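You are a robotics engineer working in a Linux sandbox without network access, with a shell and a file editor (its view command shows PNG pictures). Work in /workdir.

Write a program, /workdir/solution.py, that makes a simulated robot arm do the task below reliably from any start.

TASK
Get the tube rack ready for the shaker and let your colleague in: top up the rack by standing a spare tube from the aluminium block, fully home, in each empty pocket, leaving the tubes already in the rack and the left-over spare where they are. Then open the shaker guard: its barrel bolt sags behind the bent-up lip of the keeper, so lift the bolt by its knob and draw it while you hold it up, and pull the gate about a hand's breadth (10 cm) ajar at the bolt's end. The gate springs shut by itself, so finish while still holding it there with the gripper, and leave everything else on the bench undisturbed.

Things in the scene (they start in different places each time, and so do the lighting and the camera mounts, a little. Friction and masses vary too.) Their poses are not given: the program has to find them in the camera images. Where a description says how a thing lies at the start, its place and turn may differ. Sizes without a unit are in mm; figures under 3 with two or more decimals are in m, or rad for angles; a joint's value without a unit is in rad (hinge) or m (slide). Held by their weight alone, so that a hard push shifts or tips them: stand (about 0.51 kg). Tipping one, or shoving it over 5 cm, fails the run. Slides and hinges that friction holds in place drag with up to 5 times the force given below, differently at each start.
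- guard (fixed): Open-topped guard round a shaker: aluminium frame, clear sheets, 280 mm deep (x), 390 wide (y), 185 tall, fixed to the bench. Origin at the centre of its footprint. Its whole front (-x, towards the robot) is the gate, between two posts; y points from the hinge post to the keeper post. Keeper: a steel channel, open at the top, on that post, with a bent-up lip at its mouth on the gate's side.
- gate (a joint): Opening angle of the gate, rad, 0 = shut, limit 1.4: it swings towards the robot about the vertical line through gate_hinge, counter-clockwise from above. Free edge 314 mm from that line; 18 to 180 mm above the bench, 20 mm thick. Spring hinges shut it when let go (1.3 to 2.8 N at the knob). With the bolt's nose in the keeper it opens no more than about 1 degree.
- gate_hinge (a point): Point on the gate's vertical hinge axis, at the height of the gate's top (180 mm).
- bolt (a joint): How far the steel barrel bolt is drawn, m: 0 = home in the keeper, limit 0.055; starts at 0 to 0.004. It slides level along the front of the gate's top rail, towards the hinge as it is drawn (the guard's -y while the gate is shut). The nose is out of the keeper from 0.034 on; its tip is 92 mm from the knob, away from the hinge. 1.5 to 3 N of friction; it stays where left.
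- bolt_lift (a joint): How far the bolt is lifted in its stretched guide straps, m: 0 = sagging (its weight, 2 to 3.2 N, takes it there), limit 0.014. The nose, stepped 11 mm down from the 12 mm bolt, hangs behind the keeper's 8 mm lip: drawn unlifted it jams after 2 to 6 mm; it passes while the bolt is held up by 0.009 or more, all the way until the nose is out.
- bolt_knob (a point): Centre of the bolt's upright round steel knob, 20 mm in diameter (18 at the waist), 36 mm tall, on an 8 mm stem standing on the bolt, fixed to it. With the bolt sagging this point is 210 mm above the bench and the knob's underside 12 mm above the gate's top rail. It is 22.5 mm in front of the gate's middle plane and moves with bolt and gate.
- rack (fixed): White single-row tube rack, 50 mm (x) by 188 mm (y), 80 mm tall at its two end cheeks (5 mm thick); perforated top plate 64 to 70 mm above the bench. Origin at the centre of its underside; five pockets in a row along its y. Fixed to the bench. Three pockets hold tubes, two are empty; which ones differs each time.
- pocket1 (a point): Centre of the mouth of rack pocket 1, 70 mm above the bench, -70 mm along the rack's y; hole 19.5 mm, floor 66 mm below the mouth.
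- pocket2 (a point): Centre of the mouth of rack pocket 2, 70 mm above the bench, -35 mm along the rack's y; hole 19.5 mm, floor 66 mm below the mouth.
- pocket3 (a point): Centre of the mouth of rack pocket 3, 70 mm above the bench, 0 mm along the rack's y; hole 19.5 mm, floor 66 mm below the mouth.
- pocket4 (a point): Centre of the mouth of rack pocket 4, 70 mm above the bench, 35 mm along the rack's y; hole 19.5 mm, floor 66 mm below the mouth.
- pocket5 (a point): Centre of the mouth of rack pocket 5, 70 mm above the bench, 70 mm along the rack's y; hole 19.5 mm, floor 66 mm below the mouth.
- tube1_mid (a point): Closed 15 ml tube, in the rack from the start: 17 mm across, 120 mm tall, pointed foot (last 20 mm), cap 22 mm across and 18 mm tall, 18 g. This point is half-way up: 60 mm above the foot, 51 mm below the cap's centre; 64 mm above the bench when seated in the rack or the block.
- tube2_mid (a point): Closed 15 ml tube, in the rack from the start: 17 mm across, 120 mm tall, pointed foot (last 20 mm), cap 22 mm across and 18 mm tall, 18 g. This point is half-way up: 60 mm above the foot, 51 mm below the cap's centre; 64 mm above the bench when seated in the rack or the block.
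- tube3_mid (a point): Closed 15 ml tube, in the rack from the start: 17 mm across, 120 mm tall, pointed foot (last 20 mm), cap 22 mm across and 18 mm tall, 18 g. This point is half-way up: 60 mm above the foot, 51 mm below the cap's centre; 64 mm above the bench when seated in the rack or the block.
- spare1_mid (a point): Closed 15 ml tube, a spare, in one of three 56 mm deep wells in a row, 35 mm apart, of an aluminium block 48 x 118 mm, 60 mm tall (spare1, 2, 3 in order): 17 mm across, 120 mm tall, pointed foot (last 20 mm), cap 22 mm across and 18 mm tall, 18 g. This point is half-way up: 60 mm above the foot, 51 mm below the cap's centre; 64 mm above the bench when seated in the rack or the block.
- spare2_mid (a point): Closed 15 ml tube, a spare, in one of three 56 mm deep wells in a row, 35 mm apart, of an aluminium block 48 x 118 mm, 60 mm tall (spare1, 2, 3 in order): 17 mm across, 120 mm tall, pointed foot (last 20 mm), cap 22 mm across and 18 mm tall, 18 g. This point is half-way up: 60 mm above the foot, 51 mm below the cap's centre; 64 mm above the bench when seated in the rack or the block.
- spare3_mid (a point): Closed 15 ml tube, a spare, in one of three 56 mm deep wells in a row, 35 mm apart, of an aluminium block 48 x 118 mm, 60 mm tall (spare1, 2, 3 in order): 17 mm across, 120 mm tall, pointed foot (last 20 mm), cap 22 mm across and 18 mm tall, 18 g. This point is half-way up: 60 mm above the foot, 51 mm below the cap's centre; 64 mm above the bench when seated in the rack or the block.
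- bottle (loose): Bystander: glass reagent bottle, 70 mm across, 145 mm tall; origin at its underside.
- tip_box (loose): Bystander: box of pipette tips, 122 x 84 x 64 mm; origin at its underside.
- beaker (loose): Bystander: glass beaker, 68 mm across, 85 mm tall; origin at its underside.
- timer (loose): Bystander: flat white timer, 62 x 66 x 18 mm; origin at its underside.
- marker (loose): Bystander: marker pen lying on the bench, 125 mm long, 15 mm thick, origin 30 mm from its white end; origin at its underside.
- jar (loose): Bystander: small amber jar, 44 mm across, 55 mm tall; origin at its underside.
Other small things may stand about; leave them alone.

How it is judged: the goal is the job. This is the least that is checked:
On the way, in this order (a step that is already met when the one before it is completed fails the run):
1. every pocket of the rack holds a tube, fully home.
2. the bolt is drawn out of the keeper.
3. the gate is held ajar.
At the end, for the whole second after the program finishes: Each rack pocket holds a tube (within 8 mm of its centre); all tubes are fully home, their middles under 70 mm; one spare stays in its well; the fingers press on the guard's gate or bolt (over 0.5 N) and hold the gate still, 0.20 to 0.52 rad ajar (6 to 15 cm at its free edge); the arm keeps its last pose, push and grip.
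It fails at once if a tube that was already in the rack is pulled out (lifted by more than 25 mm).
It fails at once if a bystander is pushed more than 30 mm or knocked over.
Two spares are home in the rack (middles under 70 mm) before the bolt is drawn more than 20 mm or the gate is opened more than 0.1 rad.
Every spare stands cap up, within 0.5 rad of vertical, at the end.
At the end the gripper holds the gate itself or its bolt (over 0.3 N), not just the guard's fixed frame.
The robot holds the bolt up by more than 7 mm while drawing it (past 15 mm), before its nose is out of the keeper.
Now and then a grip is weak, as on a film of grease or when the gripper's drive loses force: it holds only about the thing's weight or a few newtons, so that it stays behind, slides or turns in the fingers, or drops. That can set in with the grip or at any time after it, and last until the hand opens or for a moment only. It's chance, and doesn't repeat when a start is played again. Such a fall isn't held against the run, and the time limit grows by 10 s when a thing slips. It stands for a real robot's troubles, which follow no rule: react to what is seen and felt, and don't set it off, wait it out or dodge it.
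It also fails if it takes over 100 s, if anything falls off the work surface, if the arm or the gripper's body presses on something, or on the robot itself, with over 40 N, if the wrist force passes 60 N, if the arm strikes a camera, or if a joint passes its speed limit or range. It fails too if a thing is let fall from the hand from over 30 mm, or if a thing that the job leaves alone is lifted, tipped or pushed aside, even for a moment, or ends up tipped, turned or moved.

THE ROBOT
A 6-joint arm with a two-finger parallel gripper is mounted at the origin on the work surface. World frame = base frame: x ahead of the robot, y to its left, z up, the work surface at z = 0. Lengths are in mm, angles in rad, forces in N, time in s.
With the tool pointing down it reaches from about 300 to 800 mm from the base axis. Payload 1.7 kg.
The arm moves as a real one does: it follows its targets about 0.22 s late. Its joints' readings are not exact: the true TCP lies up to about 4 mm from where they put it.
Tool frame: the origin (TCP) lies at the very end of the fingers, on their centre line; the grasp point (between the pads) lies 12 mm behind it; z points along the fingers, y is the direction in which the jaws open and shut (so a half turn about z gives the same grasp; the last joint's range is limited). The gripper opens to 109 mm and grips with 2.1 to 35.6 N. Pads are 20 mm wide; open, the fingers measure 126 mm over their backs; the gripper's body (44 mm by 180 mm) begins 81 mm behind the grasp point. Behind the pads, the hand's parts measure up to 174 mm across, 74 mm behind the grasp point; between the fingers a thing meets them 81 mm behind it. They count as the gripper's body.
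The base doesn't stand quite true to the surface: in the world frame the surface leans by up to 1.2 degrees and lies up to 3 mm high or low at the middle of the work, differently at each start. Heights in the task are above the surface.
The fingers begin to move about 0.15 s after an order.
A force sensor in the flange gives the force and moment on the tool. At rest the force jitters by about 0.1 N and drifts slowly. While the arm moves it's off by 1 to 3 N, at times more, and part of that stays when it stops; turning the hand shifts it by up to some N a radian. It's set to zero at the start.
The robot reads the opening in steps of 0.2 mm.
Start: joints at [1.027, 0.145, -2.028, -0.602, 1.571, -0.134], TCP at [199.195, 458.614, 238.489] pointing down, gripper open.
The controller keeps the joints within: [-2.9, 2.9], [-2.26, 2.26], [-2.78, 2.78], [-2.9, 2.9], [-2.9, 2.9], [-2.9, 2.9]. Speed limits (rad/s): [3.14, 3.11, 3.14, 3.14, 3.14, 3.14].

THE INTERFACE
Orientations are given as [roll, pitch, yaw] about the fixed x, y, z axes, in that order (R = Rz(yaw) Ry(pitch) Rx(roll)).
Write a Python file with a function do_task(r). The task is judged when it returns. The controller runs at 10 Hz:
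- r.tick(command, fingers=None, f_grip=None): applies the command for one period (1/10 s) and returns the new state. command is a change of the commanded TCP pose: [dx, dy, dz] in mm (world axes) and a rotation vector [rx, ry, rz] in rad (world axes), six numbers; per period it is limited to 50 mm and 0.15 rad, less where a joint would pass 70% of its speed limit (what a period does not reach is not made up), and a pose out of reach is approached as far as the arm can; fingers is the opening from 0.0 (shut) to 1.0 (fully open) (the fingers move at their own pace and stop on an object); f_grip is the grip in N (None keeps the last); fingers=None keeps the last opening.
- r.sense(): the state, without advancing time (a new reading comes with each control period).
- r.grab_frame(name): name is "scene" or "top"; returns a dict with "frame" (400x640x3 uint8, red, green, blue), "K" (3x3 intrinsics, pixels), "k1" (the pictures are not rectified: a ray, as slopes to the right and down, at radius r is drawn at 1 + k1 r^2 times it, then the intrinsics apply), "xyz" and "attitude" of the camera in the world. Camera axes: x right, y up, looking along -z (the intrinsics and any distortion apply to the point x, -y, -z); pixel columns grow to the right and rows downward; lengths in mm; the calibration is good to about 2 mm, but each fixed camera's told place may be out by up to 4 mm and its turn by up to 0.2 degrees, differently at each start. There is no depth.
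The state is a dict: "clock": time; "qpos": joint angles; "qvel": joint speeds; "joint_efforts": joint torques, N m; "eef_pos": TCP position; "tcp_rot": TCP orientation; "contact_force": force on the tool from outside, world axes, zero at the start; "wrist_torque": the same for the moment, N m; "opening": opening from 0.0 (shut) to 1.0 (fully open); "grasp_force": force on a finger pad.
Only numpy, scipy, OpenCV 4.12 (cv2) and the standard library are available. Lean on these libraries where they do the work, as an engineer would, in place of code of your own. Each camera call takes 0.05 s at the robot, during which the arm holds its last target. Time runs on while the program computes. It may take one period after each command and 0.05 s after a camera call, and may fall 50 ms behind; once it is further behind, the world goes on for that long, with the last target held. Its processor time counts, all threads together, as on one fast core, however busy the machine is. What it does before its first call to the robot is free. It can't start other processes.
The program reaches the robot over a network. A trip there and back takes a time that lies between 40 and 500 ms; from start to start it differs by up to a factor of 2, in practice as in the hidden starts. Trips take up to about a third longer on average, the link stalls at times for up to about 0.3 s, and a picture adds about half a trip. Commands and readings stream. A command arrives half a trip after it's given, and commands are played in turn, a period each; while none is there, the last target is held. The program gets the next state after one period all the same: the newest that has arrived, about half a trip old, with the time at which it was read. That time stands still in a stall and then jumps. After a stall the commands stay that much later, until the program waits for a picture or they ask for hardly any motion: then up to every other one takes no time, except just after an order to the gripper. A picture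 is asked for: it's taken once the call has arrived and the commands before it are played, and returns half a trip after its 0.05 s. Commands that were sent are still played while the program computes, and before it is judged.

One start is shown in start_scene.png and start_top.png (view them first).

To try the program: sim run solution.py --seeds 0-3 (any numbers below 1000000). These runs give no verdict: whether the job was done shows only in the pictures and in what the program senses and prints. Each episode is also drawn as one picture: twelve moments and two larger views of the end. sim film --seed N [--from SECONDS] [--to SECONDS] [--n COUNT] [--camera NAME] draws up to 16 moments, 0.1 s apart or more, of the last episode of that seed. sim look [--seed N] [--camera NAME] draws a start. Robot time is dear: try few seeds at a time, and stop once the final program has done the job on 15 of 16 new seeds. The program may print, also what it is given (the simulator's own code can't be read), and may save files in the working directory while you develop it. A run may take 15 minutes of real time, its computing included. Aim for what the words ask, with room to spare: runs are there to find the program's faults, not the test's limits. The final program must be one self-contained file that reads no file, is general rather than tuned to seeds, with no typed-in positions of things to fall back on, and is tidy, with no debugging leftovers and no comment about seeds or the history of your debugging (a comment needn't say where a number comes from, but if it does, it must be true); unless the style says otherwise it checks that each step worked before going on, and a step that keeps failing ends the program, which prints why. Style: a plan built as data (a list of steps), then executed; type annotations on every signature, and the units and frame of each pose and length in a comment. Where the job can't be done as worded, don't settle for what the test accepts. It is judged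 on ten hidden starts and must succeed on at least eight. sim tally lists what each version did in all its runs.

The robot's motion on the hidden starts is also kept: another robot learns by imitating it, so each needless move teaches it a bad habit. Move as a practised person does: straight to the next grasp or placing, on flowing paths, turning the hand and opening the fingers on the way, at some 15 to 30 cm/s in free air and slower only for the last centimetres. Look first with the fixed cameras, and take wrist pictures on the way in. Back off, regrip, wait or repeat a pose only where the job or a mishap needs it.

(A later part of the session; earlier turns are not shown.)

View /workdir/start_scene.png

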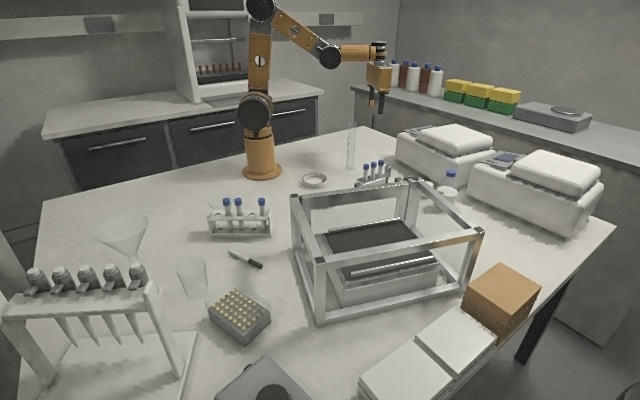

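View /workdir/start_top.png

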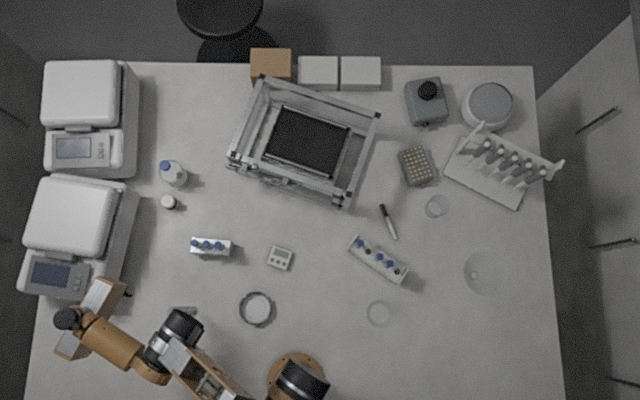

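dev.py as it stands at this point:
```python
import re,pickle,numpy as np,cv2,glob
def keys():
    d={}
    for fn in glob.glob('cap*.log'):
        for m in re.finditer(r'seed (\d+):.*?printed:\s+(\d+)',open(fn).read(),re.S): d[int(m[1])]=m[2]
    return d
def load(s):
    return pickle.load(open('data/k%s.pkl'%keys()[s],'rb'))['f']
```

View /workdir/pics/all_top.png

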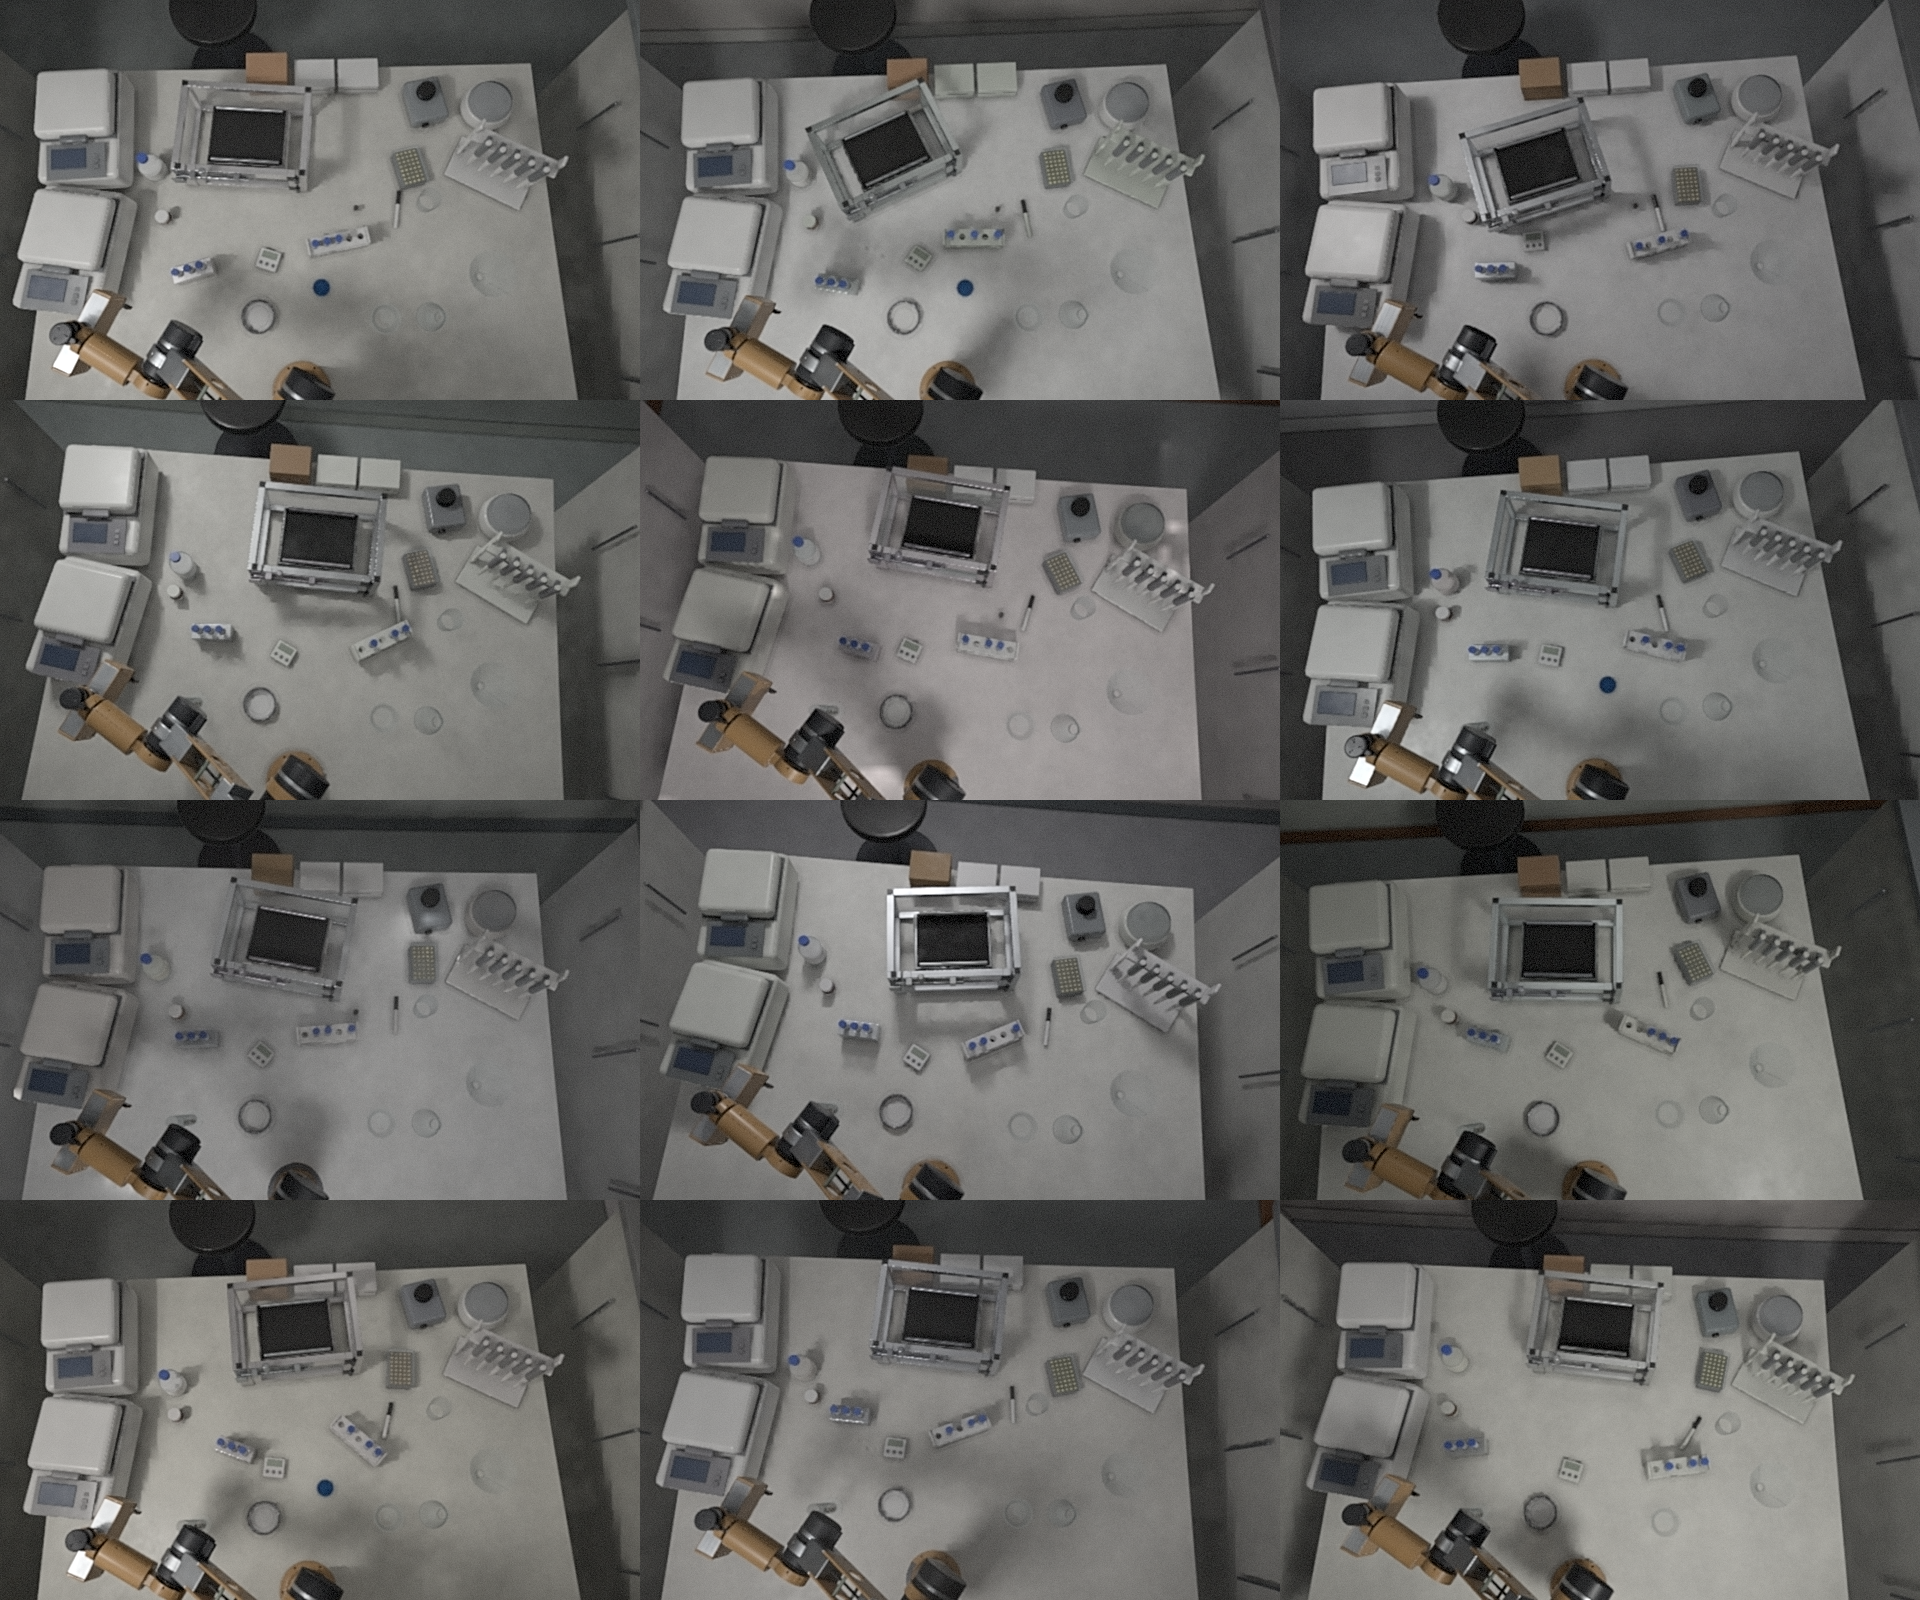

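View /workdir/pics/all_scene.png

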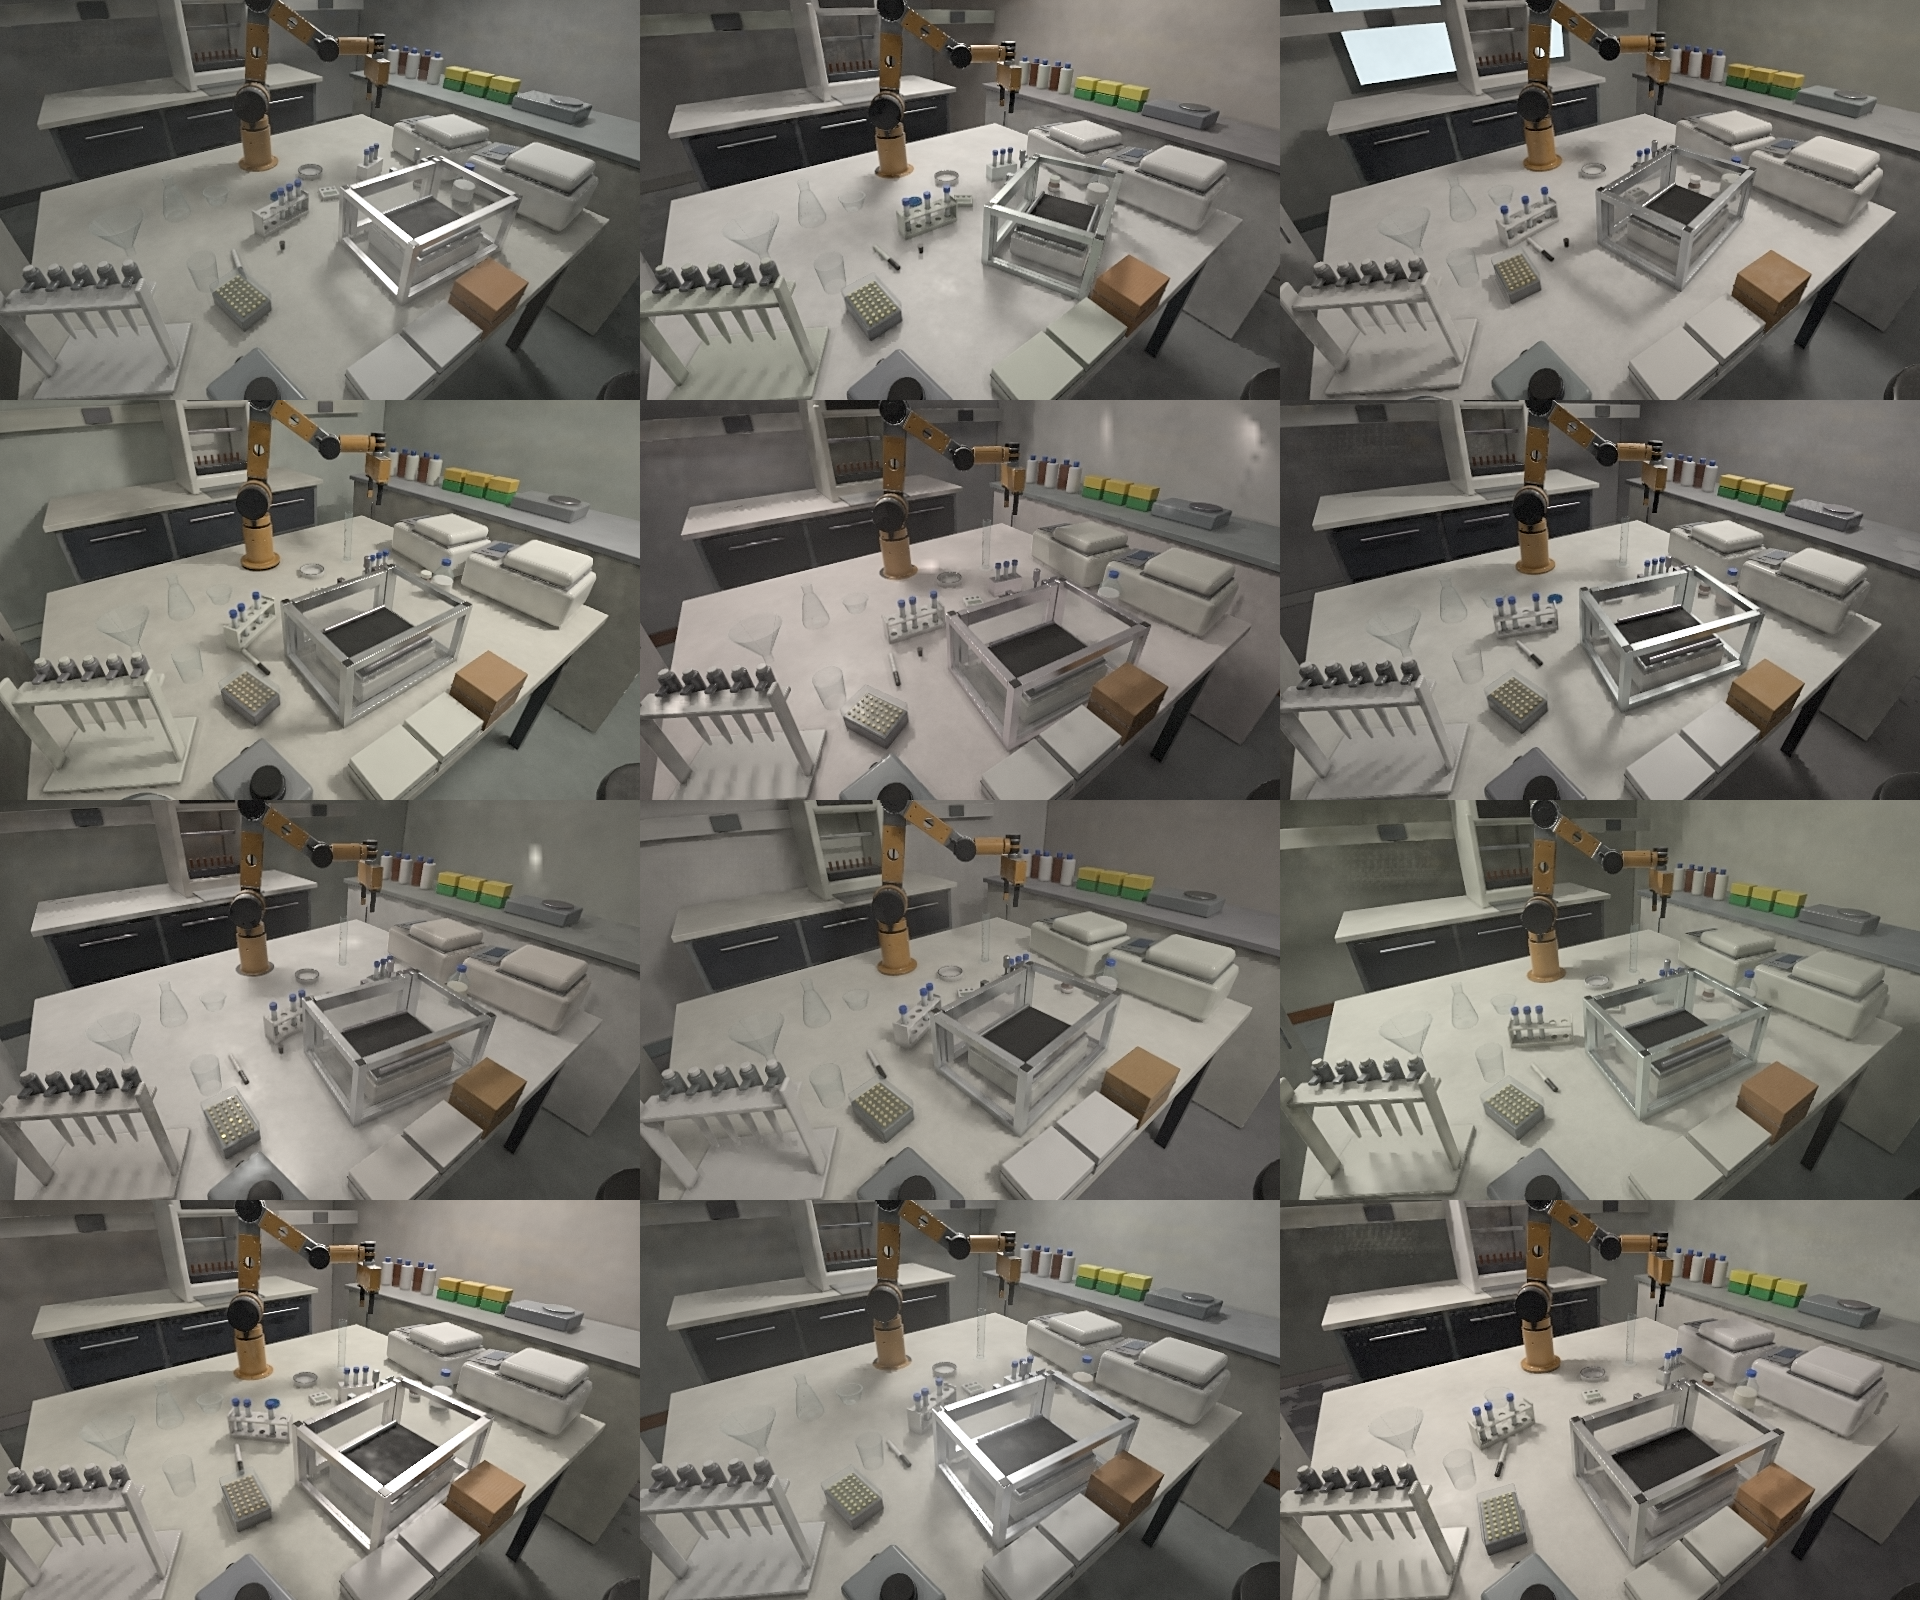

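```bash
cd /workdir; python3 - <<'E'
from dev import *
def crop(s,j,x0,y0,x1,y1,k):
    f=load(s); im=(f[j][1]['frame'].astype(float)+f[j+2][1]['frame'])/2
    im=np.clip(im*1.3,0,255).astype(np.uint8)[y0:y1,x0:x1,::-1]
    return cv2.resize(im,None,fx=k,fy=k,interpolation=cv2.INTER_CUBIC)
cv2.imwrite('pics/a.png',np.vstack([crop(3,0,170,70,440,280,5),crop(7,0,170,70,440,280,5)]))
cv2.imwrite('pics/b.png',np.vstack([crop(3,1,200,130,490,330,5),crop(11,1,180,130,470,330,5)]))
f=load(3); print(np.std(f[0][1]['frame'].astype(float)-f[2][1]['frame'],axis=(0,1)),np.std(f[1][1]['frame'].astype(float)-f[3][1]['frame'],axis=(0,1)))
print(f[0][1]['xyz'],f[2][1]['xyz'])
E
```

View /workdir/pics/a.png

View /workdir/pics/b.png

```text
[4.72737084 4.73198091 4.72519301] [2.12148134 2.12514141 2.12002152]
[ 207.91218794  -39.68819665 1487.45856386] [ 207.91218794  -39.68819665 1487.45856386]
```

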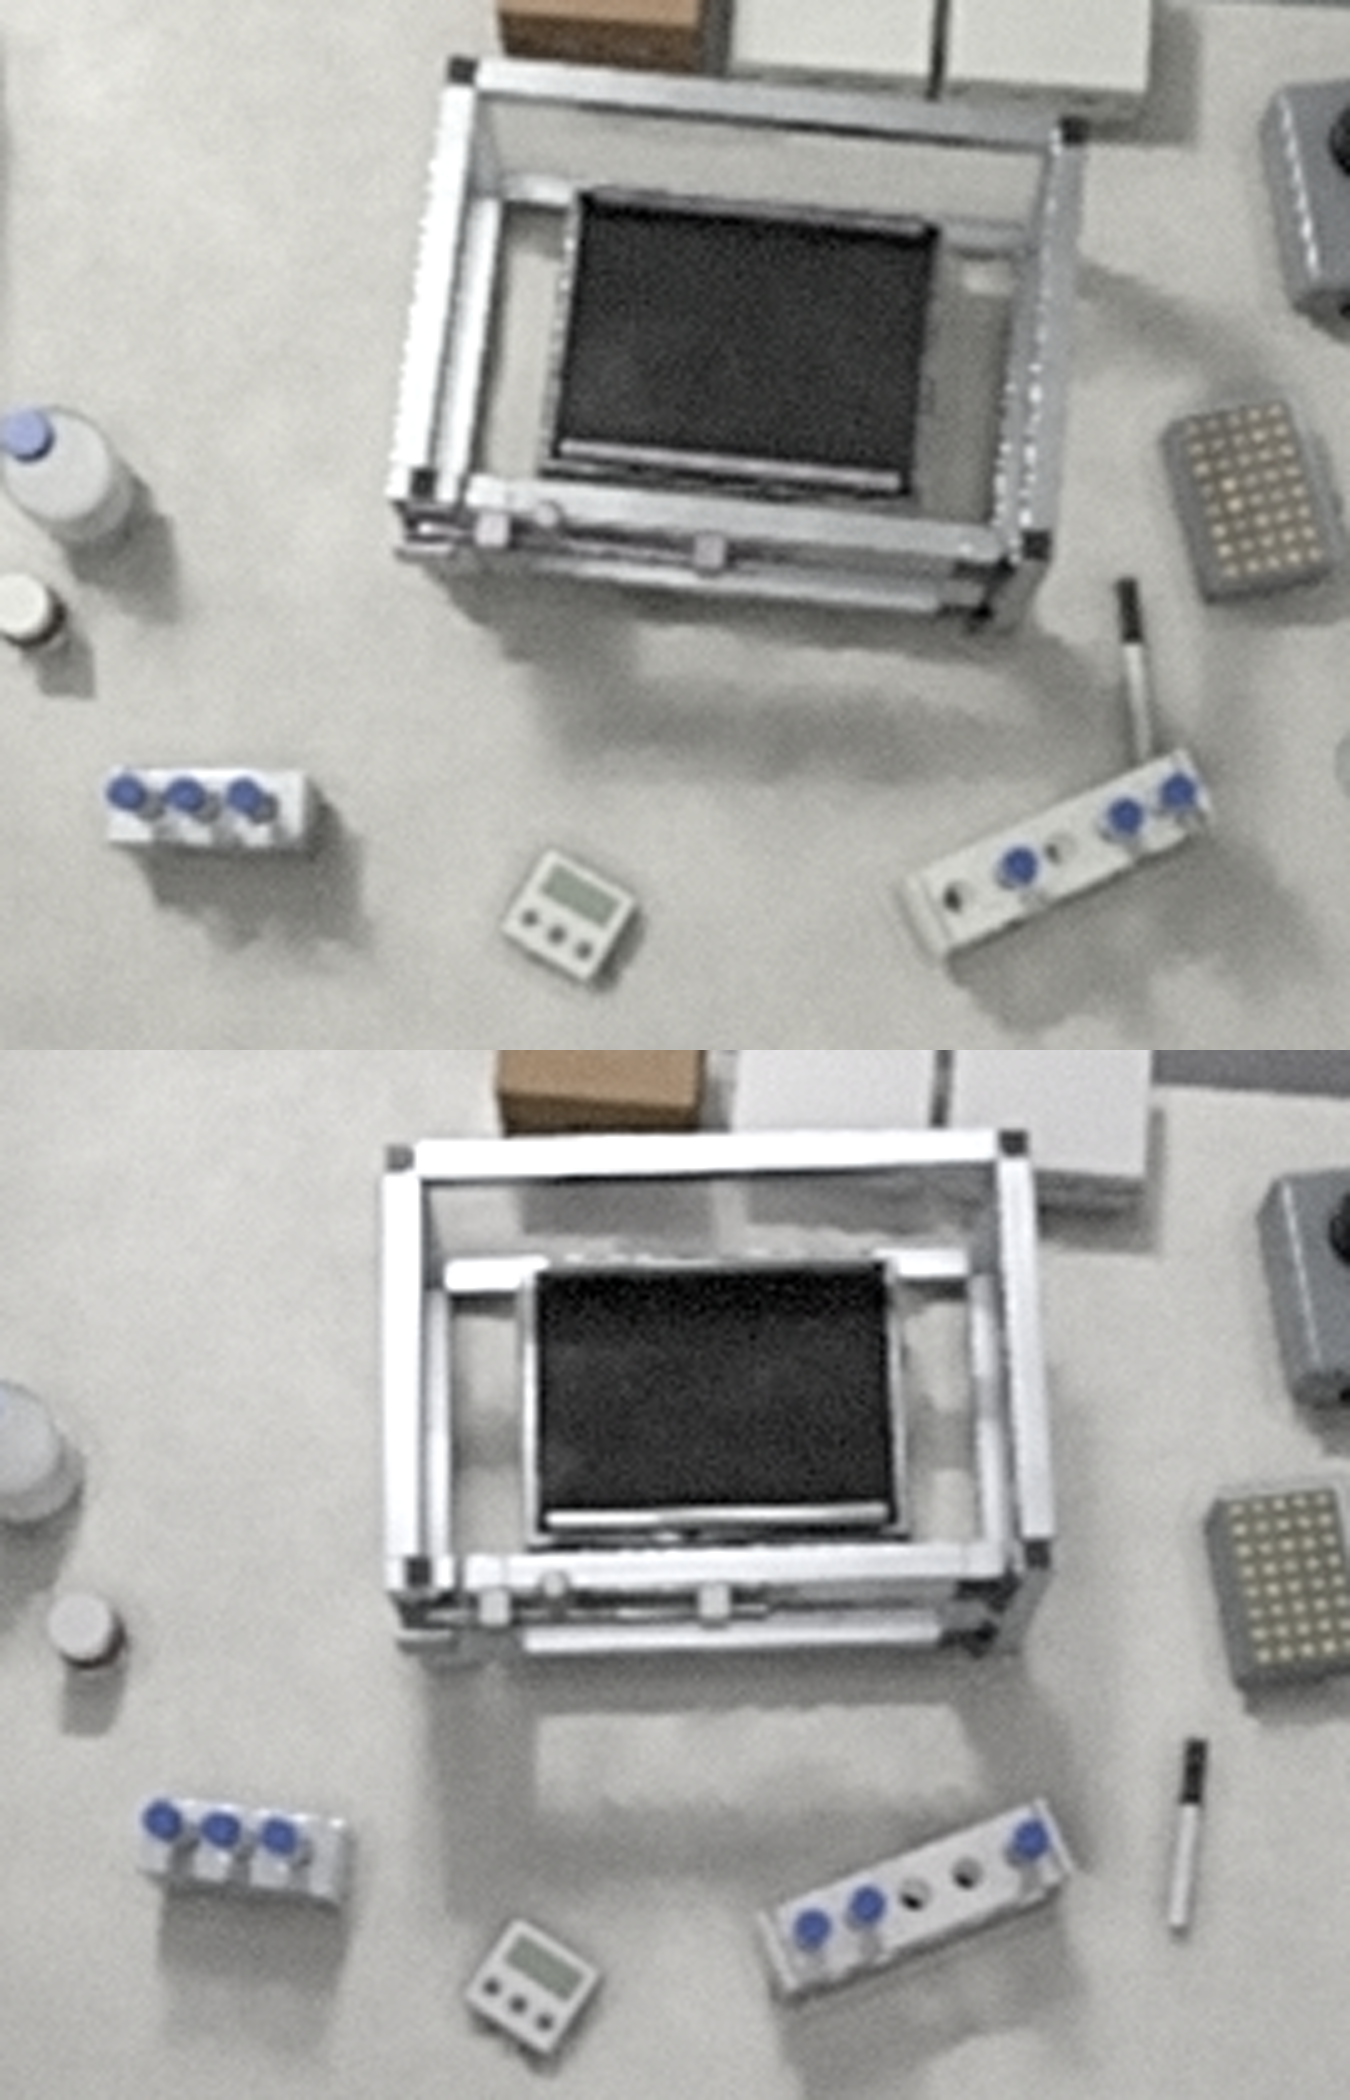

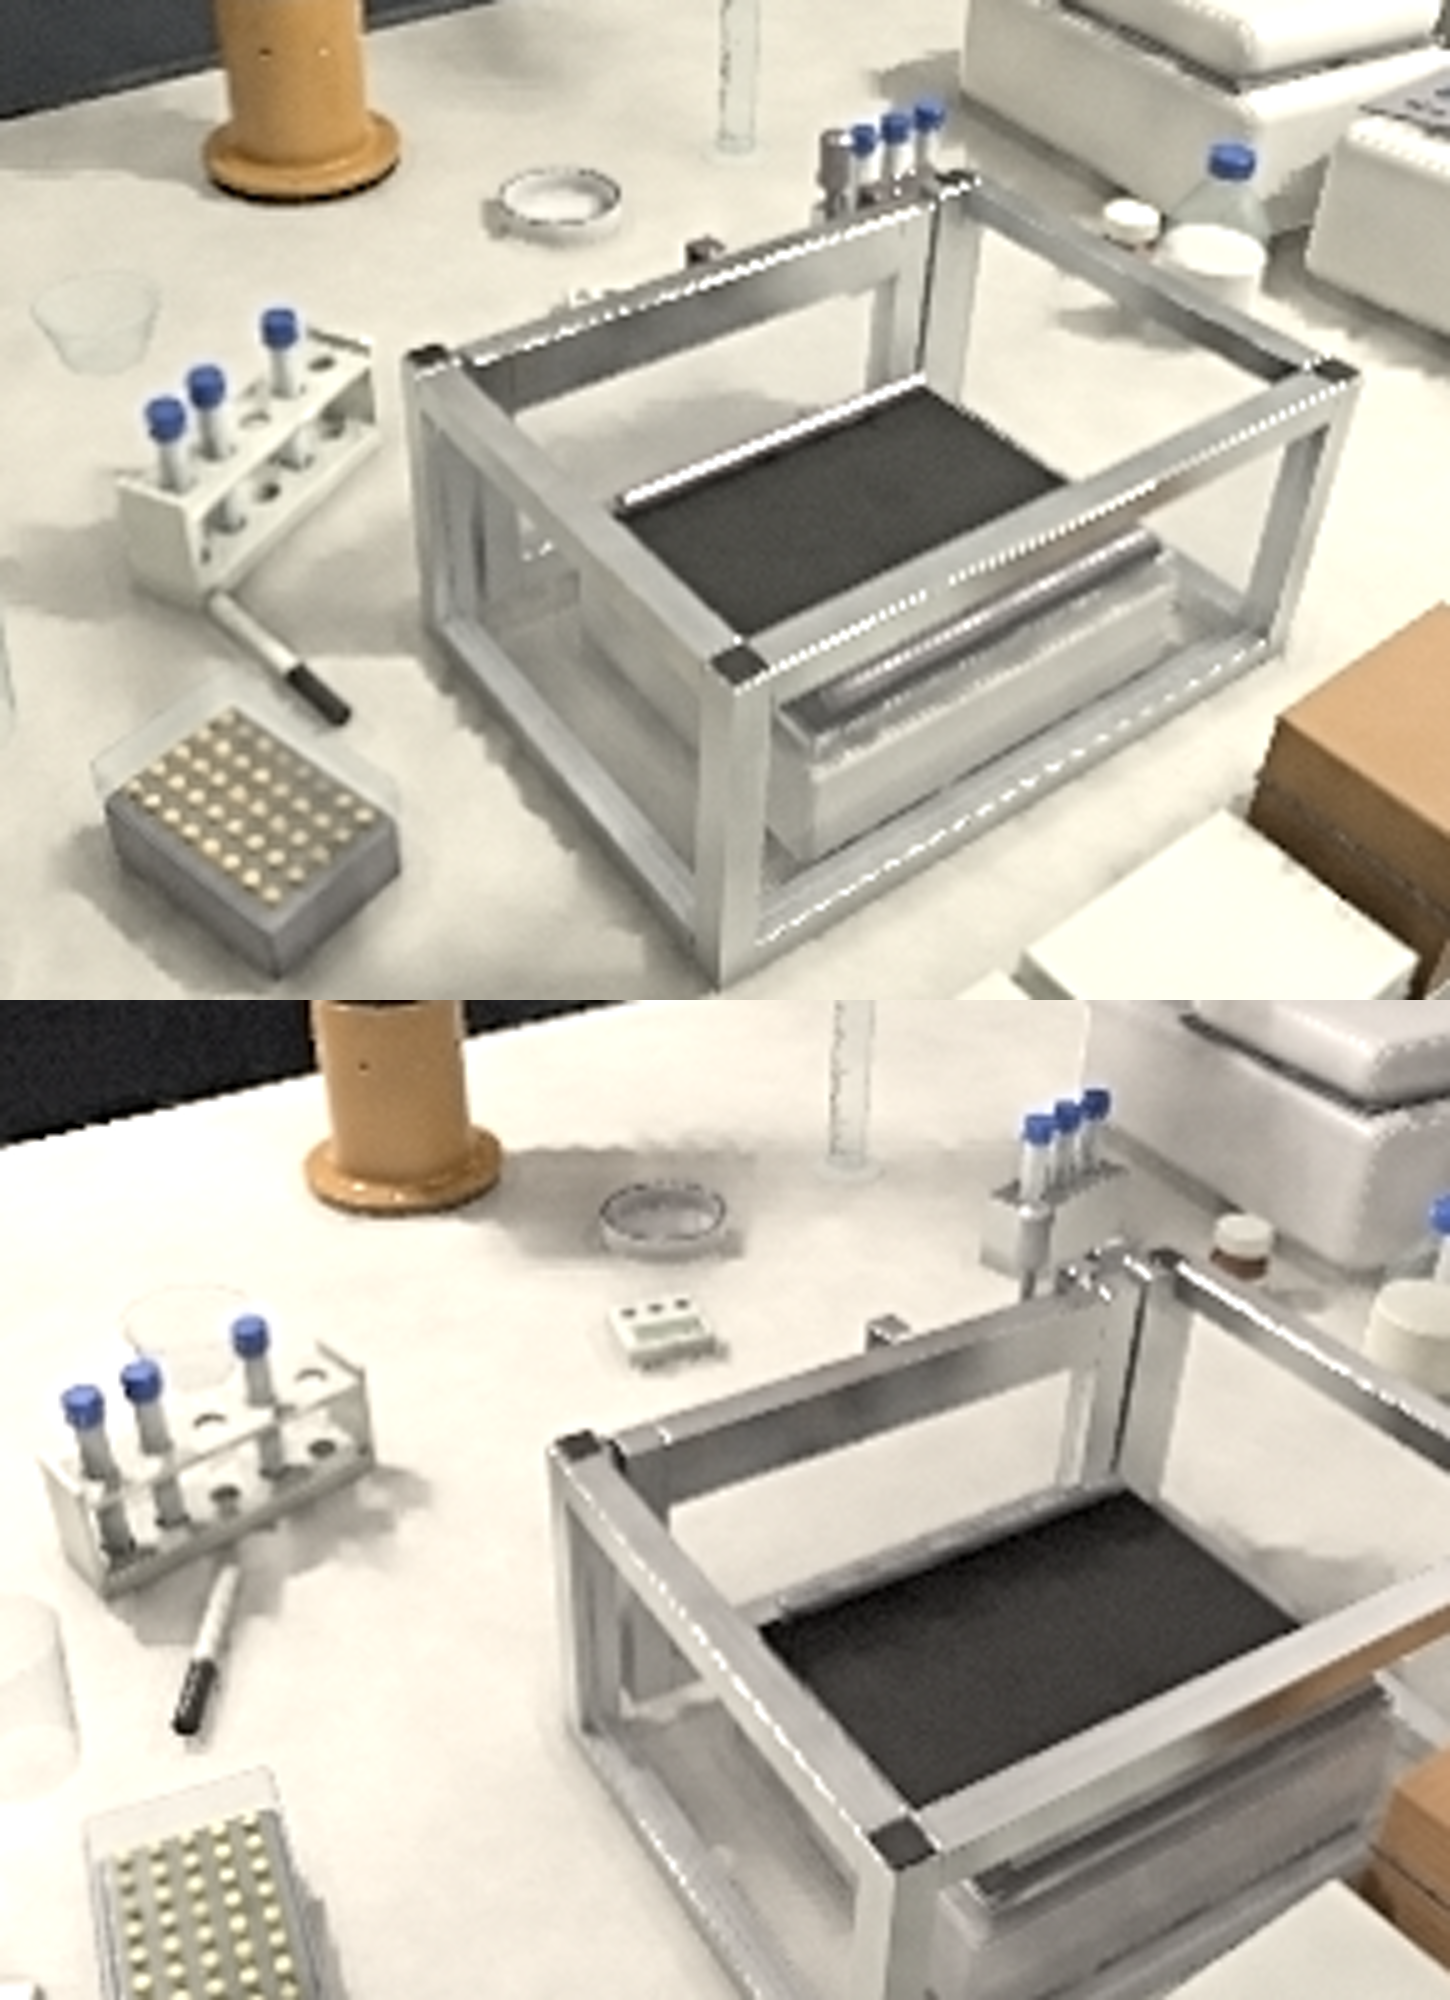

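```bash
cd /workdir; cat > ex1.py <<'E'
import numpy as np, pickle
from scipy.spatial.transform import Rotation as Ro
def do_task(r):
    s=r.sense(); log=[]; pics=[]
    P=[s['eef_pos'].copy(),Ro.from_euler('xyz',s['tcp_rot'])]
    def snap():
        s=r.sense(); pics.append((s,r.grab_frame('top'),r.grab_frame('scene')))
    def go(p,yaw,f,v=220):
        p=np.array(p,float); R=Ro.from_euler('xyz',[np.pi,0,yaw]); p0,R0=P
        rv=(R*R0.inv()).as_rotvec()
        n=int(max(np.linalg.norm(p-p0)/v*15,np.linalg.norm(rv)/0.08,5)); u0=0
        for i in range(n+8):
            t=min(1,(i+1)/n); u=t**3*(10-15*t+6*t*t)
            s=r.tick(np.r_[(p-p0)*(u-u0),rv*(u-u0)],fingers=f); u0=u
            log.append((p0+(p-p0)*u,f,s))
        P[:]=p,R; snap()
    snap()
    go([390,330,260],1.57,0.45)
    go([390,330,150],1.57,0.45)
    go([390,330,260],1.57,0.45)
    go([420,-150,260],1.57,0.2)
    go([420,-150,260],0,0.2)
    go([420,-150,260],-1.0,1.0)
    go([620,-280,400],-0.6,1.0)
    go([620,-280,400],1.0,0.4)
    go([450,-50,500],1.57,0.4)
    go([560,150,280],1.57,0.4)
    pickle.dump((log,pics),open('data/ex1.pkl','wb'))
E
sim run ex1.py --seeds 0; python3 - <<'E'
from dev import *
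np.set_printoptions(precision=2,suppress=True,linewidth=200)
log,pics=pickle.load(open('data/ex1.pkl','rb'))
for p,f,s in log[:95]: print('%.2f'%s['clock'],p,s['eef_pos']-p,s['contact_force'],s['wrist_torque'],'%.3f'%s['opening'])
for s,a,b in pics: print(s['eef_pos'],s['tcp_rot'],s['qpos'],s['contact_force'])
E
```

```text
seed 0: ran (32.21 s)
  peaks (forces smoothed over 0.04 s; joint_speed as a share of its limit): {'wrist_N': 1.11, 'joint_speed': 0.46}
seed 0 drawn, picture: /workdir/pics/film_15_0.png
1 run
0.53 [199.48 457.89 237.75] [-0.32  0.65  0.35] [-0.31 -0.77 -0.14] [-0.02  0.01  0.01] 1.000
0.60 [202.64 455.77 238.12] [-3.5   2.77 -0.04] [-0.29 -0.94  0.11] [-0.02  0.01  0.01] 1.000
0.72 [210.04 450.81 238.98] [-10.88   7.73  -0.9 ] [-0.26 -0.64  0.14] [-0.02  0.02  0.01] 0.989
0.82 [222.25 442.61 240.41] [-22.93  15.85  -2.32] [-0.79 -0.28  0.33] [0.01 0.03 0.  ] 0.878
0.92 [239.06 431.32 242.37] [-36.94  25.92  -4.09] [-0.73  0.21 -0.93] [0.   0.03 0.  ] 0.738
1.02 [259.61 417.53 244.77] [-49.74  36.38  -4.14] [ 0.54  1.21 -0.51] [ 0.03  0.04 -0.  ] 0.582
1.10 [282.58 402.11 247.45] [-64.55  47.71  -4.58] [-1.04  0.9  -0.54] [0.04 0.05 0.01] 0.485
1.23 [306.39 386.13 250.23] [-70.42  52.04  -5.04] [-1.19  0.19 -0.29] [-0.    0.07  0.01] 0.453
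1.31 [329.36 370.71 252.92] [-78.11  57.36  -5.97] [-2.96  1.45 -0.6 ] [0.04 0.06 0.  ] 0.450
1.43 [349.91 356.91 255.32] [-74.84  53.78  -7.1 ] [-1.3   0.64 -1.07] [ 0.03  0.06 -0.  ] 0.450
1.52 [366.72 345.63 257.28] [-69.82  49.03  -7.95] [-2.57  0.77  0.13] [ 0.    0.06 -0.  ] 0.450
1.62 [378.94 337.43 258.71] [-59.47  42.22  -5.95] [-1.63  1.48  0.48] [0.02 0.04 0.  ] 0.450
1.72 [386.33 332.46 259.57] [-48.9   35.06  -2.96] [-1.35  1.66 -0.68] [0.01 0.04 0.01] 0.450
1.82 [389.49 330.34 259.94] [-35.3   25.72  -0.36] [-2.22  0.59 -0.92] [ 0.01  0.06 -0.  ] 0.450
1.93 [390. 330. 260.] [-20.63  15.52   1.28] [-1.23  0.65 -0.69] [0.   0.06 0.  ] 0.450
2.02 [390. 330. 260.] [-11.14   8.86   2.23] [-3.01  0.49 -0.12] [0.   0.09 0.01] 0.450
2.12 [390. 330. 260.] [-4.39  4.02  2.79] [-3.42  0.38 -1.02] [-0.    0.09  0.01] 0.450
2.20 [390. 330. 260.] [-2.13  2.3   2.47] [-3.5   0.69 -0.18] [0.01 0.1  0.  ] 0.450
2.32 [390. 330. 260.] [-0.75  1.19  1.67] [-3.26  0.82 -0.01] [ 0.02  0.12 -0.01] 0.450
2.42 [390. 330. 260.] [-0.3   0.86  1.26] [-3.43  0.48 -0.7 ] [ 0.01  0.11 -0.  ] 0.450
2.52 [390. 330. 260.] [-0.1   0.72  1.1 ] [-3.04  0.22 -0.67] [0.   0.1  0.01] 0.450
2.62 [390. 330. 260.] [0.03 0.6  0.98] [-2.72  0.4  -0.56] [0.01 0.1  0.01] 0.450
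2.71 [390. 330. 260.] [0.13 0.5  0.93] [-2.87  0.25 -0.5 ] [ 0.    0.09 -0.  ] 0.450
3.37 [390.   330.   257.44] [0.22 0.38 3.37] [-2.7  -0.04 -0.34] [0.   0.09 0.01] 0.450
3.47 [390.   330.   244.08] [ 0.22  0.38 16.71] [-2.87  0.51 -0.68] [0.   0.09 0.  ] 0.450
3.54 [390.   330.   219.53] [ 0.21  0.38 41.02] [-2.78  0.45 -0.57] [0.02 0.09 0.02] 0.450
3.67 [390.   330.   190.47] [ 1.32  1.07 67.18] [-3.17  0.4   0.89] [ 0.02  0.11 -0.  ] 0.450
3.76 [390.   330.   165.92] [ 1.86  1.44 81.94] [-2.37 -0.08  1.55] [0.  0.1 0. ] 0.450
3.85 [390.   330.   152.56] [ 2.27  1.69 78.05] [-2.45 -0.29  1.38] [-0.02  0.11  0.01] 0.450
3.97 [390. 330. 150.] [ 2.01  1.52 53.07] [-2.88  0.19 -0.79] [ 0.    0.08 -0.  ] 0.450
4.07 [390. 330. 150.] [ 1.55  1.23 30.56] [-2.74 -0.1   0.83] [0.01 0.08 0.  ] 0.450
4.17 [390. 330. 150.] [ 0.62  0.63 13.55] [-3.24 -0.37 -1.01] [ 0.02  0.1  -0.  ] 0.450
4.27 [390. 330. 150.] [0.32 0.43 5.09] [-2.39 -0.36 -0.72] [0.   0.08 0.01] 0.450
4.36 [390. 330. 150.] [0.58 0.62 2.87] [-3.21  0.02 -1.2 ] [-0.01  0.1   0.01] 0.450
4.47 [390. 330. 150.] [0.76 0.73 2.51] [-3.03  0.08 -0.6 ] [-0.    0.09  0.01] 0.450
4.56 [390. 330. 150.] [0.7  0.69 2.24] [-2.63  0.3  -0.12] [-0.01  0.11  0.  ] 0.450
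4.67 [390. 330. 150.] [0.53 0.57 1.71] [-3.29 -0.25 -0.44] [0.01 0.11 0.01] 0.450
4.76 [390. 330. 150.] [0.42 0.5  1.36] [-2.89  0.02 -0.32] [-0.01  0.1   0.  ] 0.450
5.35 [390.   330.   152.56] [ 0.22  0.38 -1.75] [-2.97  0.34  0.38] [0.   0.11 0.01] 0.450
5.46 [390.   330.   165.92] [  0.23   0.38 -15.11] [-3.27 -0.35 -0.07] [ 0.   0.1 -0. ] 0.450
5.53 [390.   330.   190.47] [  0.24   0.39 -39.63] [-3.17 -0.29 -0.14] [-0.    0.1   0.01] 0.450
5.66 [390.   330.   219.53] [ -0.6   -0.16 -68.63] [-2.11 -0.   -0.47] [-0.01  0.08  0.01] 0.450
5.75 [390.   330.   244.08] [ -2.41  -1.3  -87.82] [-2.56  0.08 -1.45] [ 0.01  0.09 -0.01] 0.450
5.85 [390.   330.   257.44] [ -1.59  -0.78 -83.81] [-2.55  0.13 -1.84] [ 0.02  0.07 -0.01] 0.450
5.96 [390. 330. 260.] [ -0.24   0.09 -59.9 ] [-2.33 -0.08  0.05] [-0.02  0.09  0.01] 0.450
6.05 [390. 330. 260.] [  0.68   0.68 -36.96] [-2.81  0.32 -0.04] [ 0.02  0.08 -0.  ] 0.450
6.16 [390. 330. 260.] [  0.99   0.88 -16.75] [-3.4   0.59  0.06] [0.01 0.1  0.01] 0.450
6.24 [390. 330. 260.] [ 0.66  0.66 -8.54] [-3.48  0.42 -0.63] [0.01 0.09 0.  ] 0.450
6.36 [390. 330. 260.] [-0.04  0.2  -4.23] [-2.37  0.15 -0.54] [0.01 0.08 0.01] 0.450
6.46 [390. 330. 260.] [-0.13  0.15 -2.53] [-2.83  0.19 -0.64] [0.01 0.08 0.  ] 0.450
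6.54 [390. 330. 260.] [-0.07  0.2  -1.53] [-2.96  0.07 -0.56] [-0.01  0.08  0.01] 0.450
6.65 [390. 330. 260.] [ 0.03  0.26 -0.55] [-2.76  0.3  -0.82] [ 0.01  0.09 -0.  ] 0.450
6.76 [390. 330. 260.] [0.11 0.3  0.06] [-3.09  0.72 -0.65] [0.03 0.11 0.01] 0.450
7.38 [390.01 329.86 260.  ] [0.21 0.51 0.78] [-2.64  0.77 -1.02] [0.02 0.11 0.01] 0.450
7.46 [390.07 328.94 260.  ] [0.14 1.45 0.78] [-3.3   0.69 -0.78] [0.01 0.1  0.01] 0.450
7.58 [390.21 326.58 260.  ] [0.01 3.8  0.81] [-2.96  0.85 -0.98] [0.02 0.08 0.  ] 0.439
7.67 [390.48 322.29 260.  ] [-0.16  7.98  0.98] [-3.01  0.94 -0.97] [0.02 0.09 0.01] 0.328
7.75 [390.89 315.71 260.  ] [-0.24 14.16  1.33] [-2.75  0.88 -1.24] [ 0.02  0.08 -0.  ] 0.235
7.87 [391.46 306.59 260.  ] [ 0.34 21.86  2.84] [-2.21  0.67  0.2 ] [0.03 0.07 0.  ] 0.204
7.97 [392.2 294.8 260. ] [-0.54 29.58  2.4 ] [-3.16  0.27 -0.23] [0.02 0.09 0.02] 0.200
8.07 [393.11 280.31 260.  ] [-1.98 38.4   1.19] [-3.18  1.1  -0.18] [ 0.03  0.1  -0.  ] 0.200
8.14 [394.18 263.2  260.  ] [-3.22 49.55  0.51] [-3.33  0.89  0.09] [0.05 0.1  0.  ] 0.200
8.27 [395.4 243.6 260. ] [-3.82 56.43  0.22] [-2.85  1.14 -0.43] [ 0.04  0.1  -0.  ] 0.200
8.37 [396.77 221.74 260.  ] [-4.06 66.34  0.66] [-2.9  -0.12 -0.69] [0.03 0.08 0.  ] 0.200
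8.47 [398.26 197.9  260.  ] [-4.36 74.66  0.76] [-2.99  0.44  0.1 ] [0.03 0.09 0.01] 0.200
8.55 [399.85 172.42 260.  ] [-5.07 87.28  0.74] [-3.03  0.78 -0.41] [ 0.05  0.12 -0.  ] 0.200
8.68 [401.52 145.67 260.  ] [-5.04 89.39  0.84] [-2.02 -0.02 -0.72] [0.02 0.06 0.  ] 0.200
8.78 [403.25 118.05 260.  ] [-5.1  94.82  1.08] [-1.11  0.72 -0.18] [0.03 0.09 0.  ] 0.200
8.88 [405.  90. 260.] [-4.88 98.85  1.48] [-3.2   0.83 -1.75] [0.05 0.08 0.01] 0.200
8.97 [406.75  61.95 260.  ] [ -4.37 101.43   2.08] [-2.34 -0.65  0.73] [0.01 0.08 0.  ] 0.200
9.07 [408.48  34.33 260.  ] [ -3.66 102.38   2.76] [-2.83  0.11 -0.06] [ 0.01  0.09 -0.01] 0.200
9.18 [410.15   7.58 260.  ] [ -3.04 101.66   3.26] [-2.73  0.58  0.31] [ 0.03  0.09 -0.01] 0.200
9.26 [411.74 -17.9  260.  ] [ -3.24 103.93   3.22] [-2.7   0.59  0.54] [0.03 0.11 0.01] 0.200
9.38 [413.23 -41.74 260.  ] [-2.73 95.42  3.22] [-2.99  0.25  0.11] [0.01 0.09 0.01] 0.200
9.45 [414.6 -63.6 260. ] [-2.88 96.87  3.21] [-2.32  0.36  0.47] [ 0.    0.09 -0.01] 0.200
9.57 [415.82 -83.2  260.  ] [-2.86 83.68  3.21] [-2.4   0.61 -0.2 ] [0.02 0.11 0.  ] 0.200
9.68 [ 416.89 -100.31  260.  ] [-4.41 76.43  2.44] [-2.25 -0.5   0.43] [0.   0.1  0.01] 0.200
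9.78 [ 417.8 -114.8  260. ] [-4.78 68.14  1.91] [-2.49  0.17 -0.43] [-0.02  0.08  0.01] 0.200
9.88 [ 418.54 -126.59  260.  ] [-4.7  59.1   1.55] [-3.02  0.21  0.11] [-0.01  0.08  0.  ] 0.200
9.97 [ 419.11 -135.71  260.  ] [-4.69 49.7   1.1 ] [-3.94  0.69 -0.31] [-0.01  0.1   0.  ] 0.200
10.07 [ 419.52 -142.29  260.  ] [-4.58 40.23  0.77] [-2.81  1.4  -0.59] [ 0.02  0.09 -0.  ] 0.200
10.16 [ 419.79 -146.58  260.  ] [-4.35 33.06  0.58] [-3.18  0.99 -0.85] [-0.01  0.11  0.01] 0.200
10.28 [ 419.93 -148.94  260.  ] [-2.62 22.04  0.89] [-2.97 -0.67 -0.22] [-0.02  0.08  0.02] 0.200
10.36 [ 419.99 -149.86  260.  ] [-1.62 15.66  0.77] [-2.77 -0.55  0.26] [-0.01  0.1   0.01] 0.200
10.47 [ 420. -150.  260.] [-0.83  8.95  0.57] [-1.89  1.27 -0.37] [ 0.03  0.08 -0.  ] 0.200
10.57 [ 420. -150.  260.] [-0.34  4.61  0.59] [-2.95  0.27  0.15] [ 0.   0.1 -0. ] 0.200
10.67 [ 420. -150.  260.] [-0.08  2.52  0.68] [-1.96  0.14  0.36] [-0.    0.08  0.  ] 0.200
10.76 [ 420. -150.  260.] [0.09 1.52 0.76] [-3.29  0.3   0.31] [ 0.03  0.12 -0.  ] 0.200
10.87 [ 420. -150.  260.] [0.19 0.96 0.84] [-3.03  0.78  0.38] [0.03 0.11 0.  ] 0.200
10.97 [ 420. -150.  260.] [0.22 0.73 0.83] [-2.81  0.52 -0.06] [ 0.02  0.09 -0.01] 0.200
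11.07 [ 420. -150.  260.] [0.24 0.62 0.82] [-3.16  0.91 -0.47] [ 0.03  0.1  -0.  ] 0.200
11.17 [ 420. -150.  260.] [0.24 0.54 0.83] [-3.31  0.67 -0.37] [0.02 0.11 0.01] 0.200
11.26 [ 420. -150.  260.] [0.24 0.48 0.8 ] [-3.25  0.36 -0.44] [0.02 0.1  0.  ] 0.200
11.89 [ 420. -150.  260.] [0.25 0.42 0.8 ] [-2.71  0.52 -0.73] [0.02 0.1  0.01] 0.200
11.97 [ 420. -150.  260.] [0.27 0.42 0.83] [-3.1   0.38 -0.72] [ 0.03  0.1  -0.  ] 0.200
[198.97 458.24 237.69] [-3.14  0.    1.16] [ 1.03  0.15 -2.03 -0.6   1.57 -0.13] [0. 0. 0.]
[390.13 330.5  260.93] [ 3.14 -0.    1.57] [ 0.57  0.14 -1.95 -0.52  1.57 -1.  ] [-2.87  0.25 -0.5 ]
[390.42 330.5  151.36] [ 3.14 -0.    1.57] [ 0.57  0.36 -2.13 -0.93  1.57 -1.  ] [-2.89  0.02 -0.32]
[390.11 330.3  260.06] [-3.14 -0.    1.57] [ 0.57  0.14 -1.95 -0.52  1.57 -1.  ] [-3.09  0.72 -0.65]
[ 420.24 -149.52  260.8 ] [ 3.14 -0.    1.57] [-0.49 -0.04 -2.14 -0.52  1.57 -2.06] [-3.25  0.36 -0.44]
[ 420.5  -150.03  261.01] [ 3.14 -0.    0.01] [-0.49 -0.04 -2.14 -0.53  1.57 -0.5 ] [ 4.21 -4.29 -0.05]
[ 420.14 -149.58  260.49] [ 3.14 -0.   -0.99] [-0.49 -0.04 -2.14 -0.53  1.57  0.49] [ 3.12 -9.76 -0.61]
[ 620.09 -279.6   401.01] [ 3.14 -0.   -0.59] [-0.52  0.54 -0.88  0.15  1.57  0.06] [ 3.94 -7.04 -0.01]
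[ 620.21 -279.64  400.79] [ 3.14 -0.    1.  ] [-0.52  0.54 -0.87  0.16  1.57 -1.52] [ 0.49 -0.22  0.01]
[450.38 -49.82 500.54] [-3.14 -0.    1.57] [-0.26 -0.08 -1.32  0.33  1.57 -1.83] [-2.88 -0.77 -0.64]
[559.72 150.08 280.66] [-3.14 -0.    1.57] [ 0.15  0.29 -1.67 -0.39  1.57 -1.42] [-2.85 -0.18  0.63]
```

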